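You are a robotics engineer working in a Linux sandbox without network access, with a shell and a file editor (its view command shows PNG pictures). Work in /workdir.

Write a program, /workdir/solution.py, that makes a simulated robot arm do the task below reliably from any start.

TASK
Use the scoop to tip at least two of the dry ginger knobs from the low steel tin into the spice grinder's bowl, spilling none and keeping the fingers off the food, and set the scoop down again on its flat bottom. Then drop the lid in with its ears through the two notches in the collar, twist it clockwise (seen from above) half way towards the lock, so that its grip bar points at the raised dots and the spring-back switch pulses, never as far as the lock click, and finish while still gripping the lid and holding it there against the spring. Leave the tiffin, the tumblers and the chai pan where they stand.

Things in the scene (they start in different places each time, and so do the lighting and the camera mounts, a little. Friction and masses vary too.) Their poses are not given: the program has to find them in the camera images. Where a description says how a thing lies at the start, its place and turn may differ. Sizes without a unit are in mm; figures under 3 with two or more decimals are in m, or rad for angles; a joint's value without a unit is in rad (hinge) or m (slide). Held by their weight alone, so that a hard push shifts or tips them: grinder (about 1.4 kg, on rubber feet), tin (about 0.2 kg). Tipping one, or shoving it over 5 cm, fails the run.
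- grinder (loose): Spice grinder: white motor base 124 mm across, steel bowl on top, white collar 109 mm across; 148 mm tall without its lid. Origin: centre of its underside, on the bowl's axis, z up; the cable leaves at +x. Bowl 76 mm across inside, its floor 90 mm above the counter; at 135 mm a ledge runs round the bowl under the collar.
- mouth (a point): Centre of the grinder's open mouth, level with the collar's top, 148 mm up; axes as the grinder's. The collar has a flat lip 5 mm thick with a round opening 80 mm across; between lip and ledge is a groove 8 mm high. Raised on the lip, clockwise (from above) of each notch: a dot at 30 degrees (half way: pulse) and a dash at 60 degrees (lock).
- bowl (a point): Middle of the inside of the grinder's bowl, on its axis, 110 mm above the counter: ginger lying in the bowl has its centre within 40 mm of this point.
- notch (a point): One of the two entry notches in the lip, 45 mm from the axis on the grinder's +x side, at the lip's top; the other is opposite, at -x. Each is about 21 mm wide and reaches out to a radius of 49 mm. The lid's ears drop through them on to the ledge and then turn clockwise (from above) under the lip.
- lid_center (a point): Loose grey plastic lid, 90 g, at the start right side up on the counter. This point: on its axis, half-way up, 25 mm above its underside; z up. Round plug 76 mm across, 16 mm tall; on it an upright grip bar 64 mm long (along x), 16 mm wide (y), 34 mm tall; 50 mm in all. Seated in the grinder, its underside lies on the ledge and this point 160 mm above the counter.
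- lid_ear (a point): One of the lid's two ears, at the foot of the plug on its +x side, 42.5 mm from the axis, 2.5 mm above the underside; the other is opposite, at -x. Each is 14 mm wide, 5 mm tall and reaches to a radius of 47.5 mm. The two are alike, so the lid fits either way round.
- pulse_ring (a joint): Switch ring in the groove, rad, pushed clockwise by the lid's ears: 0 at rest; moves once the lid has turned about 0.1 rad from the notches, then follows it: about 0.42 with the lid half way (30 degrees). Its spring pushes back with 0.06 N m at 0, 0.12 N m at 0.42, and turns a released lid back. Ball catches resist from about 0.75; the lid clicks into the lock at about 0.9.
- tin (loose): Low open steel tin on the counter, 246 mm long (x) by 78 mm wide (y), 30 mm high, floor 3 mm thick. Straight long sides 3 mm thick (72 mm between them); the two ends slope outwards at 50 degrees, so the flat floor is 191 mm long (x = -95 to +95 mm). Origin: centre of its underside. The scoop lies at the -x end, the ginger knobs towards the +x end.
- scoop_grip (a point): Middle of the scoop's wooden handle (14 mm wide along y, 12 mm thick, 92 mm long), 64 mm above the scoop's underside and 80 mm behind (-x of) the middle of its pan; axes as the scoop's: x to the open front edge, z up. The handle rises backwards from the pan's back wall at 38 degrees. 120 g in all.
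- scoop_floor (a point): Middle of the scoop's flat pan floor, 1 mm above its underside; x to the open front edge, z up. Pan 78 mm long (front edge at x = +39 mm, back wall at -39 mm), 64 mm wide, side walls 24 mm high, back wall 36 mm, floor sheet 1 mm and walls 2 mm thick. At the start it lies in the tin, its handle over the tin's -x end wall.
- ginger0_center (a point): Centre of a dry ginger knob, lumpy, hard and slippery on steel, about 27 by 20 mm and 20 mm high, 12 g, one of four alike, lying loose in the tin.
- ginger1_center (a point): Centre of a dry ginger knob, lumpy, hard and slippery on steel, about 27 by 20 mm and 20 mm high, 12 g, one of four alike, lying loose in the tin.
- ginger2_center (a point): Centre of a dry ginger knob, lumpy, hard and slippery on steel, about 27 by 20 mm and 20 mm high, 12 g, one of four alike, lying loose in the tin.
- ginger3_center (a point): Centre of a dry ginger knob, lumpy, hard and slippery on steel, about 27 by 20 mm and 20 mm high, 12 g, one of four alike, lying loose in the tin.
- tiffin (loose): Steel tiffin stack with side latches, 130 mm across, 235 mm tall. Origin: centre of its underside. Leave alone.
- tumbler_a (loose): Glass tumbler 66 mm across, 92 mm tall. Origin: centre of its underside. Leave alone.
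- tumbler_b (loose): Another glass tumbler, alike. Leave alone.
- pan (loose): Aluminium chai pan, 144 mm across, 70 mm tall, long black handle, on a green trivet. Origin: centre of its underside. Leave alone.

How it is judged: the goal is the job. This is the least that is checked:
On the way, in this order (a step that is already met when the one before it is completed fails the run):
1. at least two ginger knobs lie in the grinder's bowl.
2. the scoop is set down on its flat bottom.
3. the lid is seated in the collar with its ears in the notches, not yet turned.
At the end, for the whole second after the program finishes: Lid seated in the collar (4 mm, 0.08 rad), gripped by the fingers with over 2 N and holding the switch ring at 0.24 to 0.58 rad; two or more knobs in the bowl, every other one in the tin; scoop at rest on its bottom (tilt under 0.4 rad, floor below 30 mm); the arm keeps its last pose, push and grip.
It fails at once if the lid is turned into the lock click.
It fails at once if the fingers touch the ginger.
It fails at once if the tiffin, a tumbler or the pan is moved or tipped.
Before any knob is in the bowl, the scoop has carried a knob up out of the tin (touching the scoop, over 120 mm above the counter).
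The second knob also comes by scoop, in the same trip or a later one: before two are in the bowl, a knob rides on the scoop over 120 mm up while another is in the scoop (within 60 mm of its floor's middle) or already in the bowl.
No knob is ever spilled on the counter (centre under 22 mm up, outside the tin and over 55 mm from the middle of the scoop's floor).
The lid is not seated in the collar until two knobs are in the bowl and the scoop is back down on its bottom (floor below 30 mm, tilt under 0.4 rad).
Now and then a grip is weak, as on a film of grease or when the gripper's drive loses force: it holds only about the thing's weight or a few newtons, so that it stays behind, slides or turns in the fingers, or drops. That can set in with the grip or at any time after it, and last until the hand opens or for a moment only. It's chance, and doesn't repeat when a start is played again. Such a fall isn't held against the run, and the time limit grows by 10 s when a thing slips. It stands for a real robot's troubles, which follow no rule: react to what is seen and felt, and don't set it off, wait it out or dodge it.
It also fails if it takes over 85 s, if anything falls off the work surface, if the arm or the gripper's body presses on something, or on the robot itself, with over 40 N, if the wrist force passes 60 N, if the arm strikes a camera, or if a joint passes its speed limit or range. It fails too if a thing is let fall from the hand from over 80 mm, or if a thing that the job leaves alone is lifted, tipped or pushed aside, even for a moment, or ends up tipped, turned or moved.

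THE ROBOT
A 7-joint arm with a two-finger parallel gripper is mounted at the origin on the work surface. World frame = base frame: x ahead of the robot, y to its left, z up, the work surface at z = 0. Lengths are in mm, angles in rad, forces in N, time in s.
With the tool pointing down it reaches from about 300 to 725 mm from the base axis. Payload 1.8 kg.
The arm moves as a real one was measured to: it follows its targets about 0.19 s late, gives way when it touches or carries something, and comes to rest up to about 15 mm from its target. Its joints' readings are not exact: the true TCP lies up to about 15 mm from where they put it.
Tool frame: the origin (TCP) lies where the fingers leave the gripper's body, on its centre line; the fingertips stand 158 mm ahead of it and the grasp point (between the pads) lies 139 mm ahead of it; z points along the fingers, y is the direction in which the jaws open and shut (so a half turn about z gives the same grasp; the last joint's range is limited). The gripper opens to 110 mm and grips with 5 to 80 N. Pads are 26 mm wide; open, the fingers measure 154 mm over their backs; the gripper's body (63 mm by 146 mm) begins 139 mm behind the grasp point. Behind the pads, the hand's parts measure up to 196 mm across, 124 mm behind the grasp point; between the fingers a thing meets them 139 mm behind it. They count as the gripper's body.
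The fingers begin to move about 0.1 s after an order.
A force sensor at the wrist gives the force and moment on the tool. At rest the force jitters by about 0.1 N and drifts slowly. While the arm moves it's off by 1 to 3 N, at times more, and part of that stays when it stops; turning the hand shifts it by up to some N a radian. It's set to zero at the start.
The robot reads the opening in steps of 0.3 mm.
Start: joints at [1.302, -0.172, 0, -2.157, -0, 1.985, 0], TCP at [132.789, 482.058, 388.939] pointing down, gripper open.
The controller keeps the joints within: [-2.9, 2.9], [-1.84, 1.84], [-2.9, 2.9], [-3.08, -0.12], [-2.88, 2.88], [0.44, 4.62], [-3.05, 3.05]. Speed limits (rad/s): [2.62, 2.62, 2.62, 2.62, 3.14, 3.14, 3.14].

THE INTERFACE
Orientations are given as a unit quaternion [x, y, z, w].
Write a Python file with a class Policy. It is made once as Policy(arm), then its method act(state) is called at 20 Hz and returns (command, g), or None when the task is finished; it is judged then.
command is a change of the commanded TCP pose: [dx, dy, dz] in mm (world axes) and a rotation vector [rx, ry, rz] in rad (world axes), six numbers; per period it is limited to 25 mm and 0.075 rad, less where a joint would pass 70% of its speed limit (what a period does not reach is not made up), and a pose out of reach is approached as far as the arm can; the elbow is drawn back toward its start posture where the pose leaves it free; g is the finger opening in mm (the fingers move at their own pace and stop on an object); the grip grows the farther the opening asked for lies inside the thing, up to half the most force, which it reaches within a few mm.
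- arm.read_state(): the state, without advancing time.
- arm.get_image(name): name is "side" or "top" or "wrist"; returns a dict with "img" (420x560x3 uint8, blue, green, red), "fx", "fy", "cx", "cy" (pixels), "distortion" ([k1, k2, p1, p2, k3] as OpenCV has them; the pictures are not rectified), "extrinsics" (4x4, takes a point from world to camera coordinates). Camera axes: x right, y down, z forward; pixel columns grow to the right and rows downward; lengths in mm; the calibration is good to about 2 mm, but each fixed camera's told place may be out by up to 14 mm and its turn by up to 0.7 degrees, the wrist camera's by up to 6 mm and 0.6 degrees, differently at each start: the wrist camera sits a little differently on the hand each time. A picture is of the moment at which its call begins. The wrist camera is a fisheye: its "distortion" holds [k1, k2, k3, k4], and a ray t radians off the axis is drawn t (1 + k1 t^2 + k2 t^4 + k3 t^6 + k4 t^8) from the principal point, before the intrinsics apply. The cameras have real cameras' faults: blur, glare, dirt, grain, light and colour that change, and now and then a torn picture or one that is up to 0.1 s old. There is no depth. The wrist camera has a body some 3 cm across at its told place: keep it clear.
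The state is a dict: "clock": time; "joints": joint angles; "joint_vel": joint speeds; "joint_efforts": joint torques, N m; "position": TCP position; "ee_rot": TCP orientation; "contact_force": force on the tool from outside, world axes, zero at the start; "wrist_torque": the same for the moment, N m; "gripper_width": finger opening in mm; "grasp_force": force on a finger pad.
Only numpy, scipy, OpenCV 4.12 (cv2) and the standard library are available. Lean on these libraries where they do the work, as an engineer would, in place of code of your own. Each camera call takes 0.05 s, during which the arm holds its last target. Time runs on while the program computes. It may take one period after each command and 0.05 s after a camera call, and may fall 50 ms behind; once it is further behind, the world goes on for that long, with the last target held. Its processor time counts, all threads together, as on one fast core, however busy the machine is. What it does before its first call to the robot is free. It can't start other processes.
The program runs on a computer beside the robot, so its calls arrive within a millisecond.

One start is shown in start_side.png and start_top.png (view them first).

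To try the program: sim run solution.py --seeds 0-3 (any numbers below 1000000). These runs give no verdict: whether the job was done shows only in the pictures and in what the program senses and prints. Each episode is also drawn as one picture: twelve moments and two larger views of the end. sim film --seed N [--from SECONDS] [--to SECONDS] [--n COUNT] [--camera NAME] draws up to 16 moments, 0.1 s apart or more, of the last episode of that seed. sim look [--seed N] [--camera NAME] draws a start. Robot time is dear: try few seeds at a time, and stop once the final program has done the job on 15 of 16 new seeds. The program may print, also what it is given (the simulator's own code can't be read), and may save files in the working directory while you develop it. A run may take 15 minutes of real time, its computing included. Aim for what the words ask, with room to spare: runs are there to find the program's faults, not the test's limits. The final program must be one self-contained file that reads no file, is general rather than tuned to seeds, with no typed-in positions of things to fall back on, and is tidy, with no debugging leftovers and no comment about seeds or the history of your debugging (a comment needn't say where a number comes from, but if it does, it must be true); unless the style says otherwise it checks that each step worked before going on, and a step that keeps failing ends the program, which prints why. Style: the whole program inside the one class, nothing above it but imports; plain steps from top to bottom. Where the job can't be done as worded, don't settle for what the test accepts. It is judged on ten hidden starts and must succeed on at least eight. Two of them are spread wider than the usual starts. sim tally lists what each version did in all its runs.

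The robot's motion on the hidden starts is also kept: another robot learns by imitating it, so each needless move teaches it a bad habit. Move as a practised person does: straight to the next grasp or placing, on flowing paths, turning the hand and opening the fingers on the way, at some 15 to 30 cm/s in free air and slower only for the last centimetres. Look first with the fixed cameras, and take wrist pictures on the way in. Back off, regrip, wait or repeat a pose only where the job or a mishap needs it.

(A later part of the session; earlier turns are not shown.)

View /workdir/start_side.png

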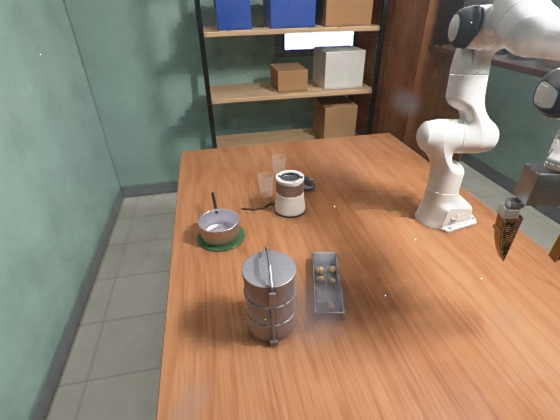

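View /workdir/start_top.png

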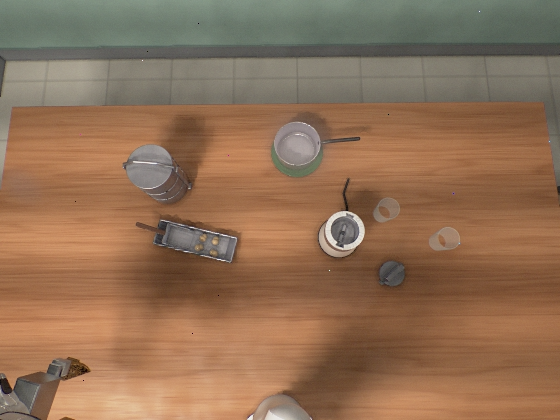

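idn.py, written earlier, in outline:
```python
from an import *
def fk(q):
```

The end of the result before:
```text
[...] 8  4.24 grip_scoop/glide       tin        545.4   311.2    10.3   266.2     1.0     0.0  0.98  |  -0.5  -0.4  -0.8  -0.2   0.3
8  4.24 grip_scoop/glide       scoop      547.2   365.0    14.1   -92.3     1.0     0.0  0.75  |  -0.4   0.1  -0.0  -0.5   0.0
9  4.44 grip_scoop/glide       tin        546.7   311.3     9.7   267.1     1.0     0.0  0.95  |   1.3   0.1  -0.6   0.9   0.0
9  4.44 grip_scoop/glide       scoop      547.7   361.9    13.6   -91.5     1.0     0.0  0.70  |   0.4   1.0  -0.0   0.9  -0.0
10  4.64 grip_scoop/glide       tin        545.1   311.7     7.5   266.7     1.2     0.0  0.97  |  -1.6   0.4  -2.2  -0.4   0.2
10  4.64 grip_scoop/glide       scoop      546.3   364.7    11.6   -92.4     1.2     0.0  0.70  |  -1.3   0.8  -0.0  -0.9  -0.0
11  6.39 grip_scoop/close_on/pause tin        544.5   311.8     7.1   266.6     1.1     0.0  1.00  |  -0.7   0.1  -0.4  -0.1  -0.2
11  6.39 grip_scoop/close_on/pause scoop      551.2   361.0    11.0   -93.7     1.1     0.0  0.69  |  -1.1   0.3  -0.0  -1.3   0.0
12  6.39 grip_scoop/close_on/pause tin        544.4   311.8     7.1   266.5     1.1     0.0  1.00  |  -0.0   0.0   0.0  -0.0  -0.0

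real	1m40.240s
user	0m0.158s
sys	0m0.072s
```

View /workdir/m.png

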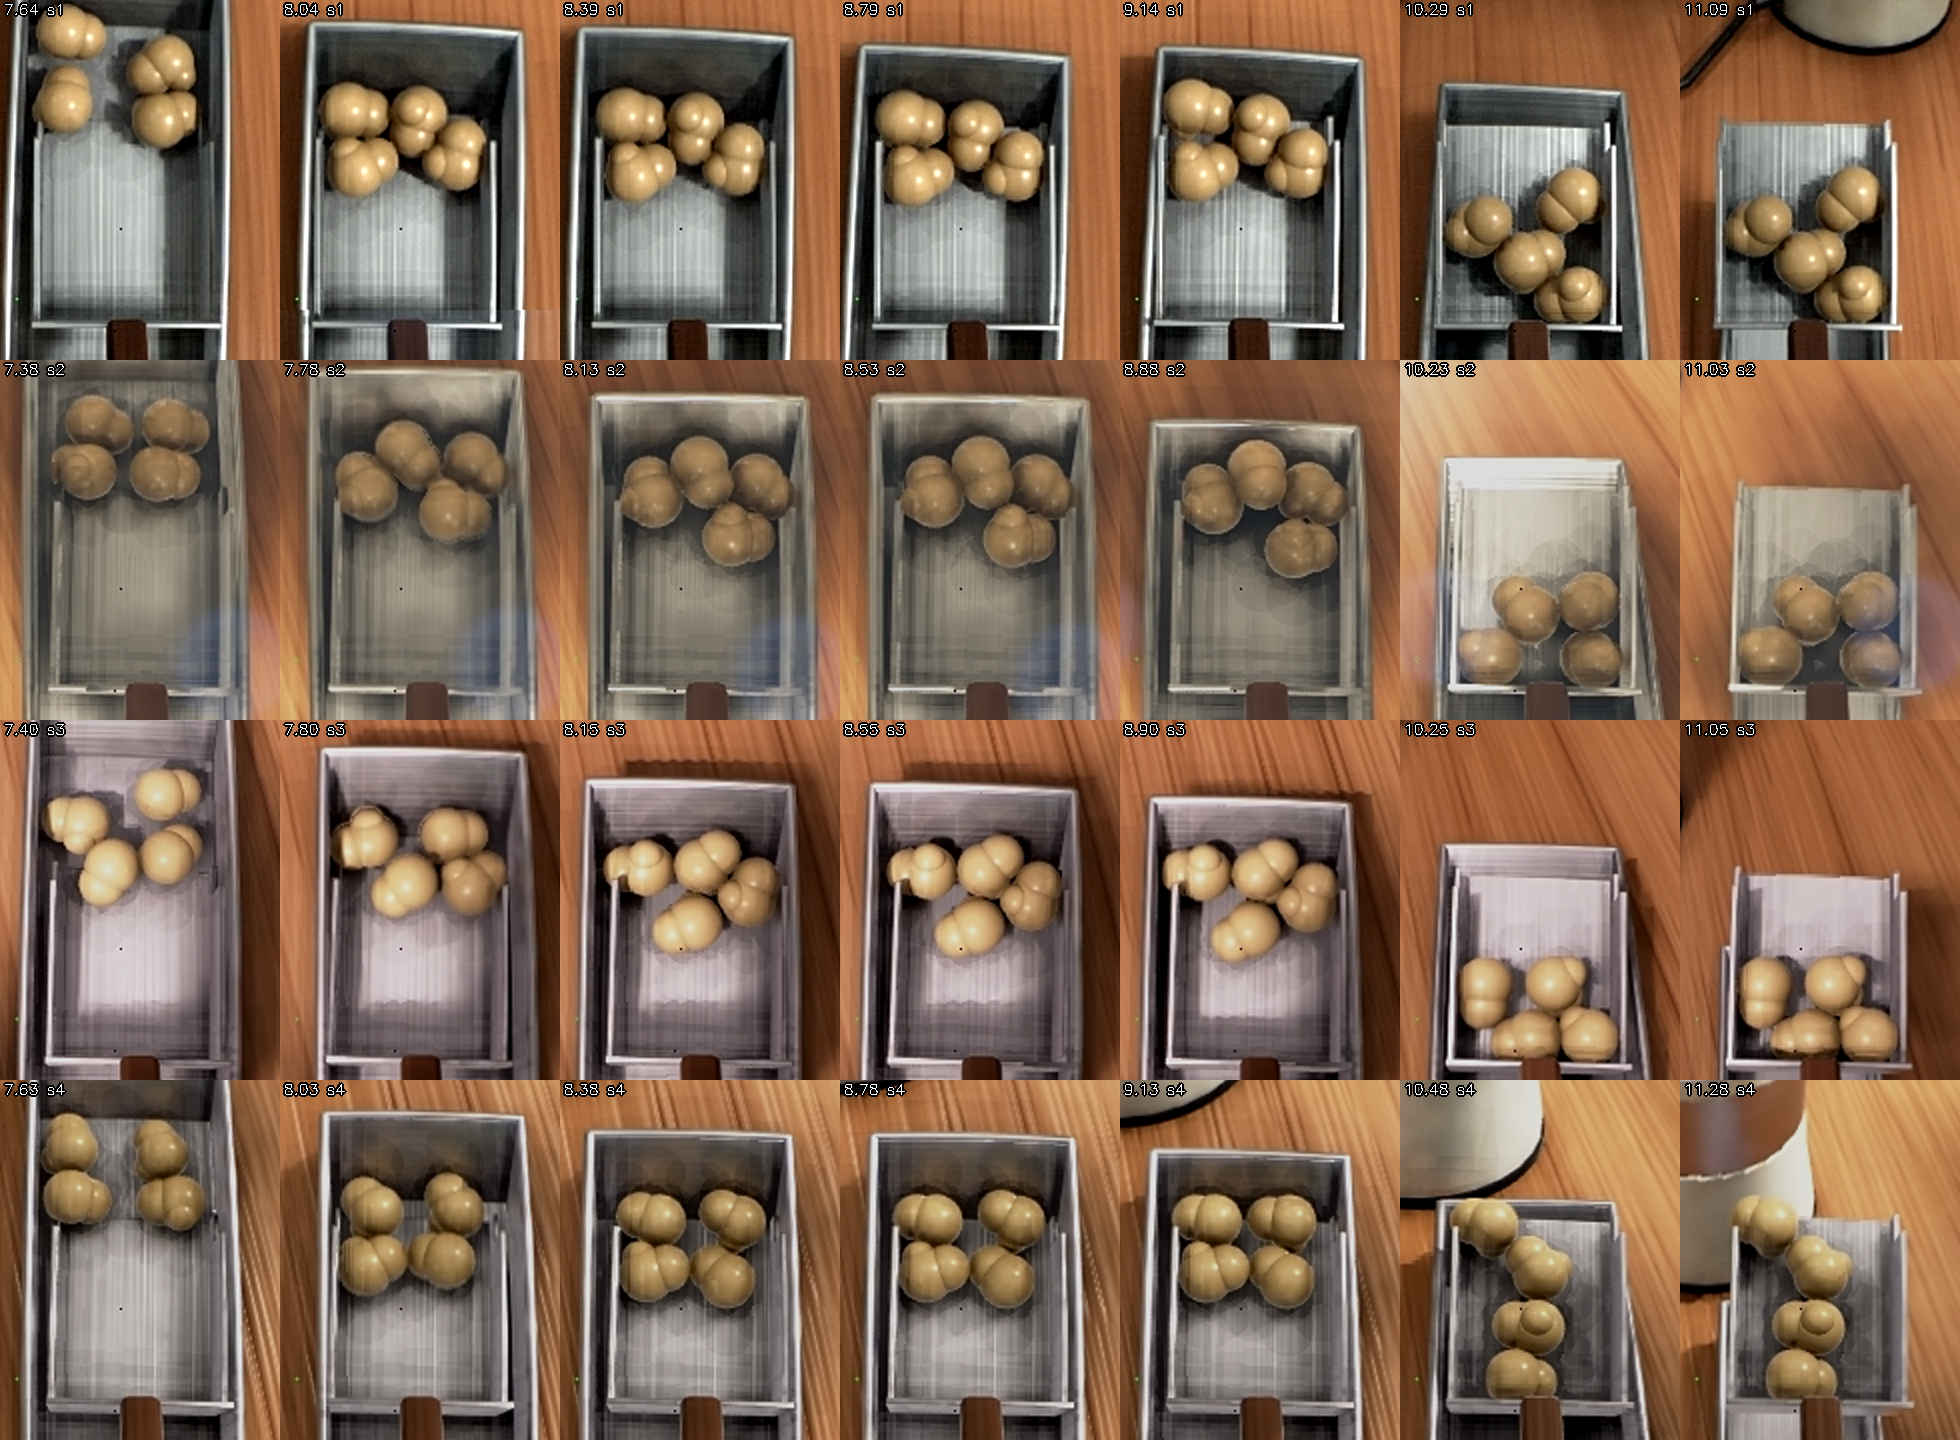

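```bash
cd /workdir; cat > idn2.py <<'E'
from idn import *
W=np.array([1,1,1,300,300,300])
A=[];b=[];agree=[]
lags=np.arange(0,12)*.05+.025
for s in (1,2,3,4):
    L,P,F=load(s);L=L[:-1];t=np.array([l['clock'] for l in L])
    p=L[0]['position'].copy();R=Rot.from_quat(L[0]['ee_rot']);Up=[p];UR=[R]
    for l in L:
        c=l['cmd'][0];p=p+c[:3];R=Rot.from_rotvec(c[3:])*R;Up.append(p);UR.append(R)
    Up=np.array(Up);UR=Rot.concatenate(UR);S=np.zeros(7)
    for k,l in enumerate(L[1:],1):
        S=np.clip(S+(l['joints']-L[k-1]['joints'])/0.001,-1,1)
        i=np.searchsorted(t,t[k]-lags)
        e=np.c_[Up[i]-l['position'],(UR[i]*Rot.from_quat(l['ee_rot']).inv()).as_rotvec()]*W
        J=jac(l['joints'],l['position'])*W[:,None]
        if 6.5<t[k]<9.3: continue
        A.append(np.c_[(e[1:]-e[0]).T,-J*S]);b.append(-e[0])
        qp=np.linalg.pinv(J)@J@l['joint_vel'];agree.append(np.where(abs(l['joint_vel'])>.01,np.sign(qp)==np.sign(l['joint_vel']),np.nan))
A=np.array(A);b=np.array(b)
for n in (11,18):
    c=np.linalg.lstsq(A[...,:n].reshape(-1,n),b.ravel(),rcond=None)[0]
    h=np.r_[1-c[:11].sum(),c[:11]];print(h,h@lags,np.degrees(c[11:]),(A[...,:n]@c-b).std(0))
for w in (2,4,6,8,10,12,14,16,20):
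    G=h@np.exp(-1j*w*lags);print(w,abs(G).round(2),np.degrees(np.angle(G)).round())
print(np.nanmean(agree,0))
E
python3 idn2.py; python3 an.py log 1 7.0 7.9 1 | cut -c1-6,120-
```

```text
[ 0.035  0.125  0.369 -0.673  0.56   0.562  0.145 -0.458  0.167  0.239  0.022 -0.095] 0.23660285561172723 [] [4.072 5.034 3.583 4.2   3.452 3.004]
[-0.02   0.139  0.413 -0.638  0.526  0.523  0.156 -0.447  0.183  0.247  0.053 -0.135] 0.24079510343160057 [-0.218  0.04  -0.188  0.329  0.801  0.531  0.417] [3.884 3.729 3.653 3.127 2.008 2.707]
2 0.98 -28.0
4 0.93 -56.0
6 0.83 -85.0
8 0.7 -115.0
10 0.54 -144.0
12 0.38 -172.0
14 0.26 167.0
16 0.23 151.0
20 0.48 82.0
[0.96  1.    0.904 1.    0.937 1.    0.995]
 7.04  -0.4 |F -2.4  7.0  2.7  1.02  0.35 -0.17 |11.7 39.9
 7.14 -0.4 |F -2.6  5.7  2.6  0.72  0.13 -0.11 |11.7 39.9
 7.19 -0.4 |F -2.4  4.0  0.7  0.50 -0.13 -0.05 |11.7 39.9
 7.24 -0.4 |F -1.8  2.4 -0.3  0.46 -0.18 -0.04 |11.7 39.9
 7.34 -0.4 |F -2.4  1.7  0.1  0.35 -0.20 -0.03 |11.2 29.8
 7.39 0.4 |F -2.0  1.1 -0.4  0.29 -0.24 -0.01 |13.1 8.9
 7.44 0.4 |F -1.9  2.5  0.4  0.37 -0.31  0.01 |13.1 7.4
 7.54 0.4 |F -2.5  2.8 -0.2  0.45 -0.21 -0.02 |13.3 7.2
 7.59 0.4 |F -2.4  3.2 -0.7  0.54 -0.25  0.01 |11.4 38.5
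 7.64 0.4 |F -2.8  4.4 -0.2  0.73 -0.10 -0.05 |10.9 40.0
 7.74 -0.4 |F -2.9  3.5  2.3  0.74 -0.04 -0.07 |10.6 40.0
 7.79 -0.4 |F -2.9  2.9  1.0  0.60 -0.11 -0.06 |10.6 40.0
 7.84 -0.4 |F -2.5  4.2  0.5  0.55 -0.15 -0.06 |10.6 40.0
```

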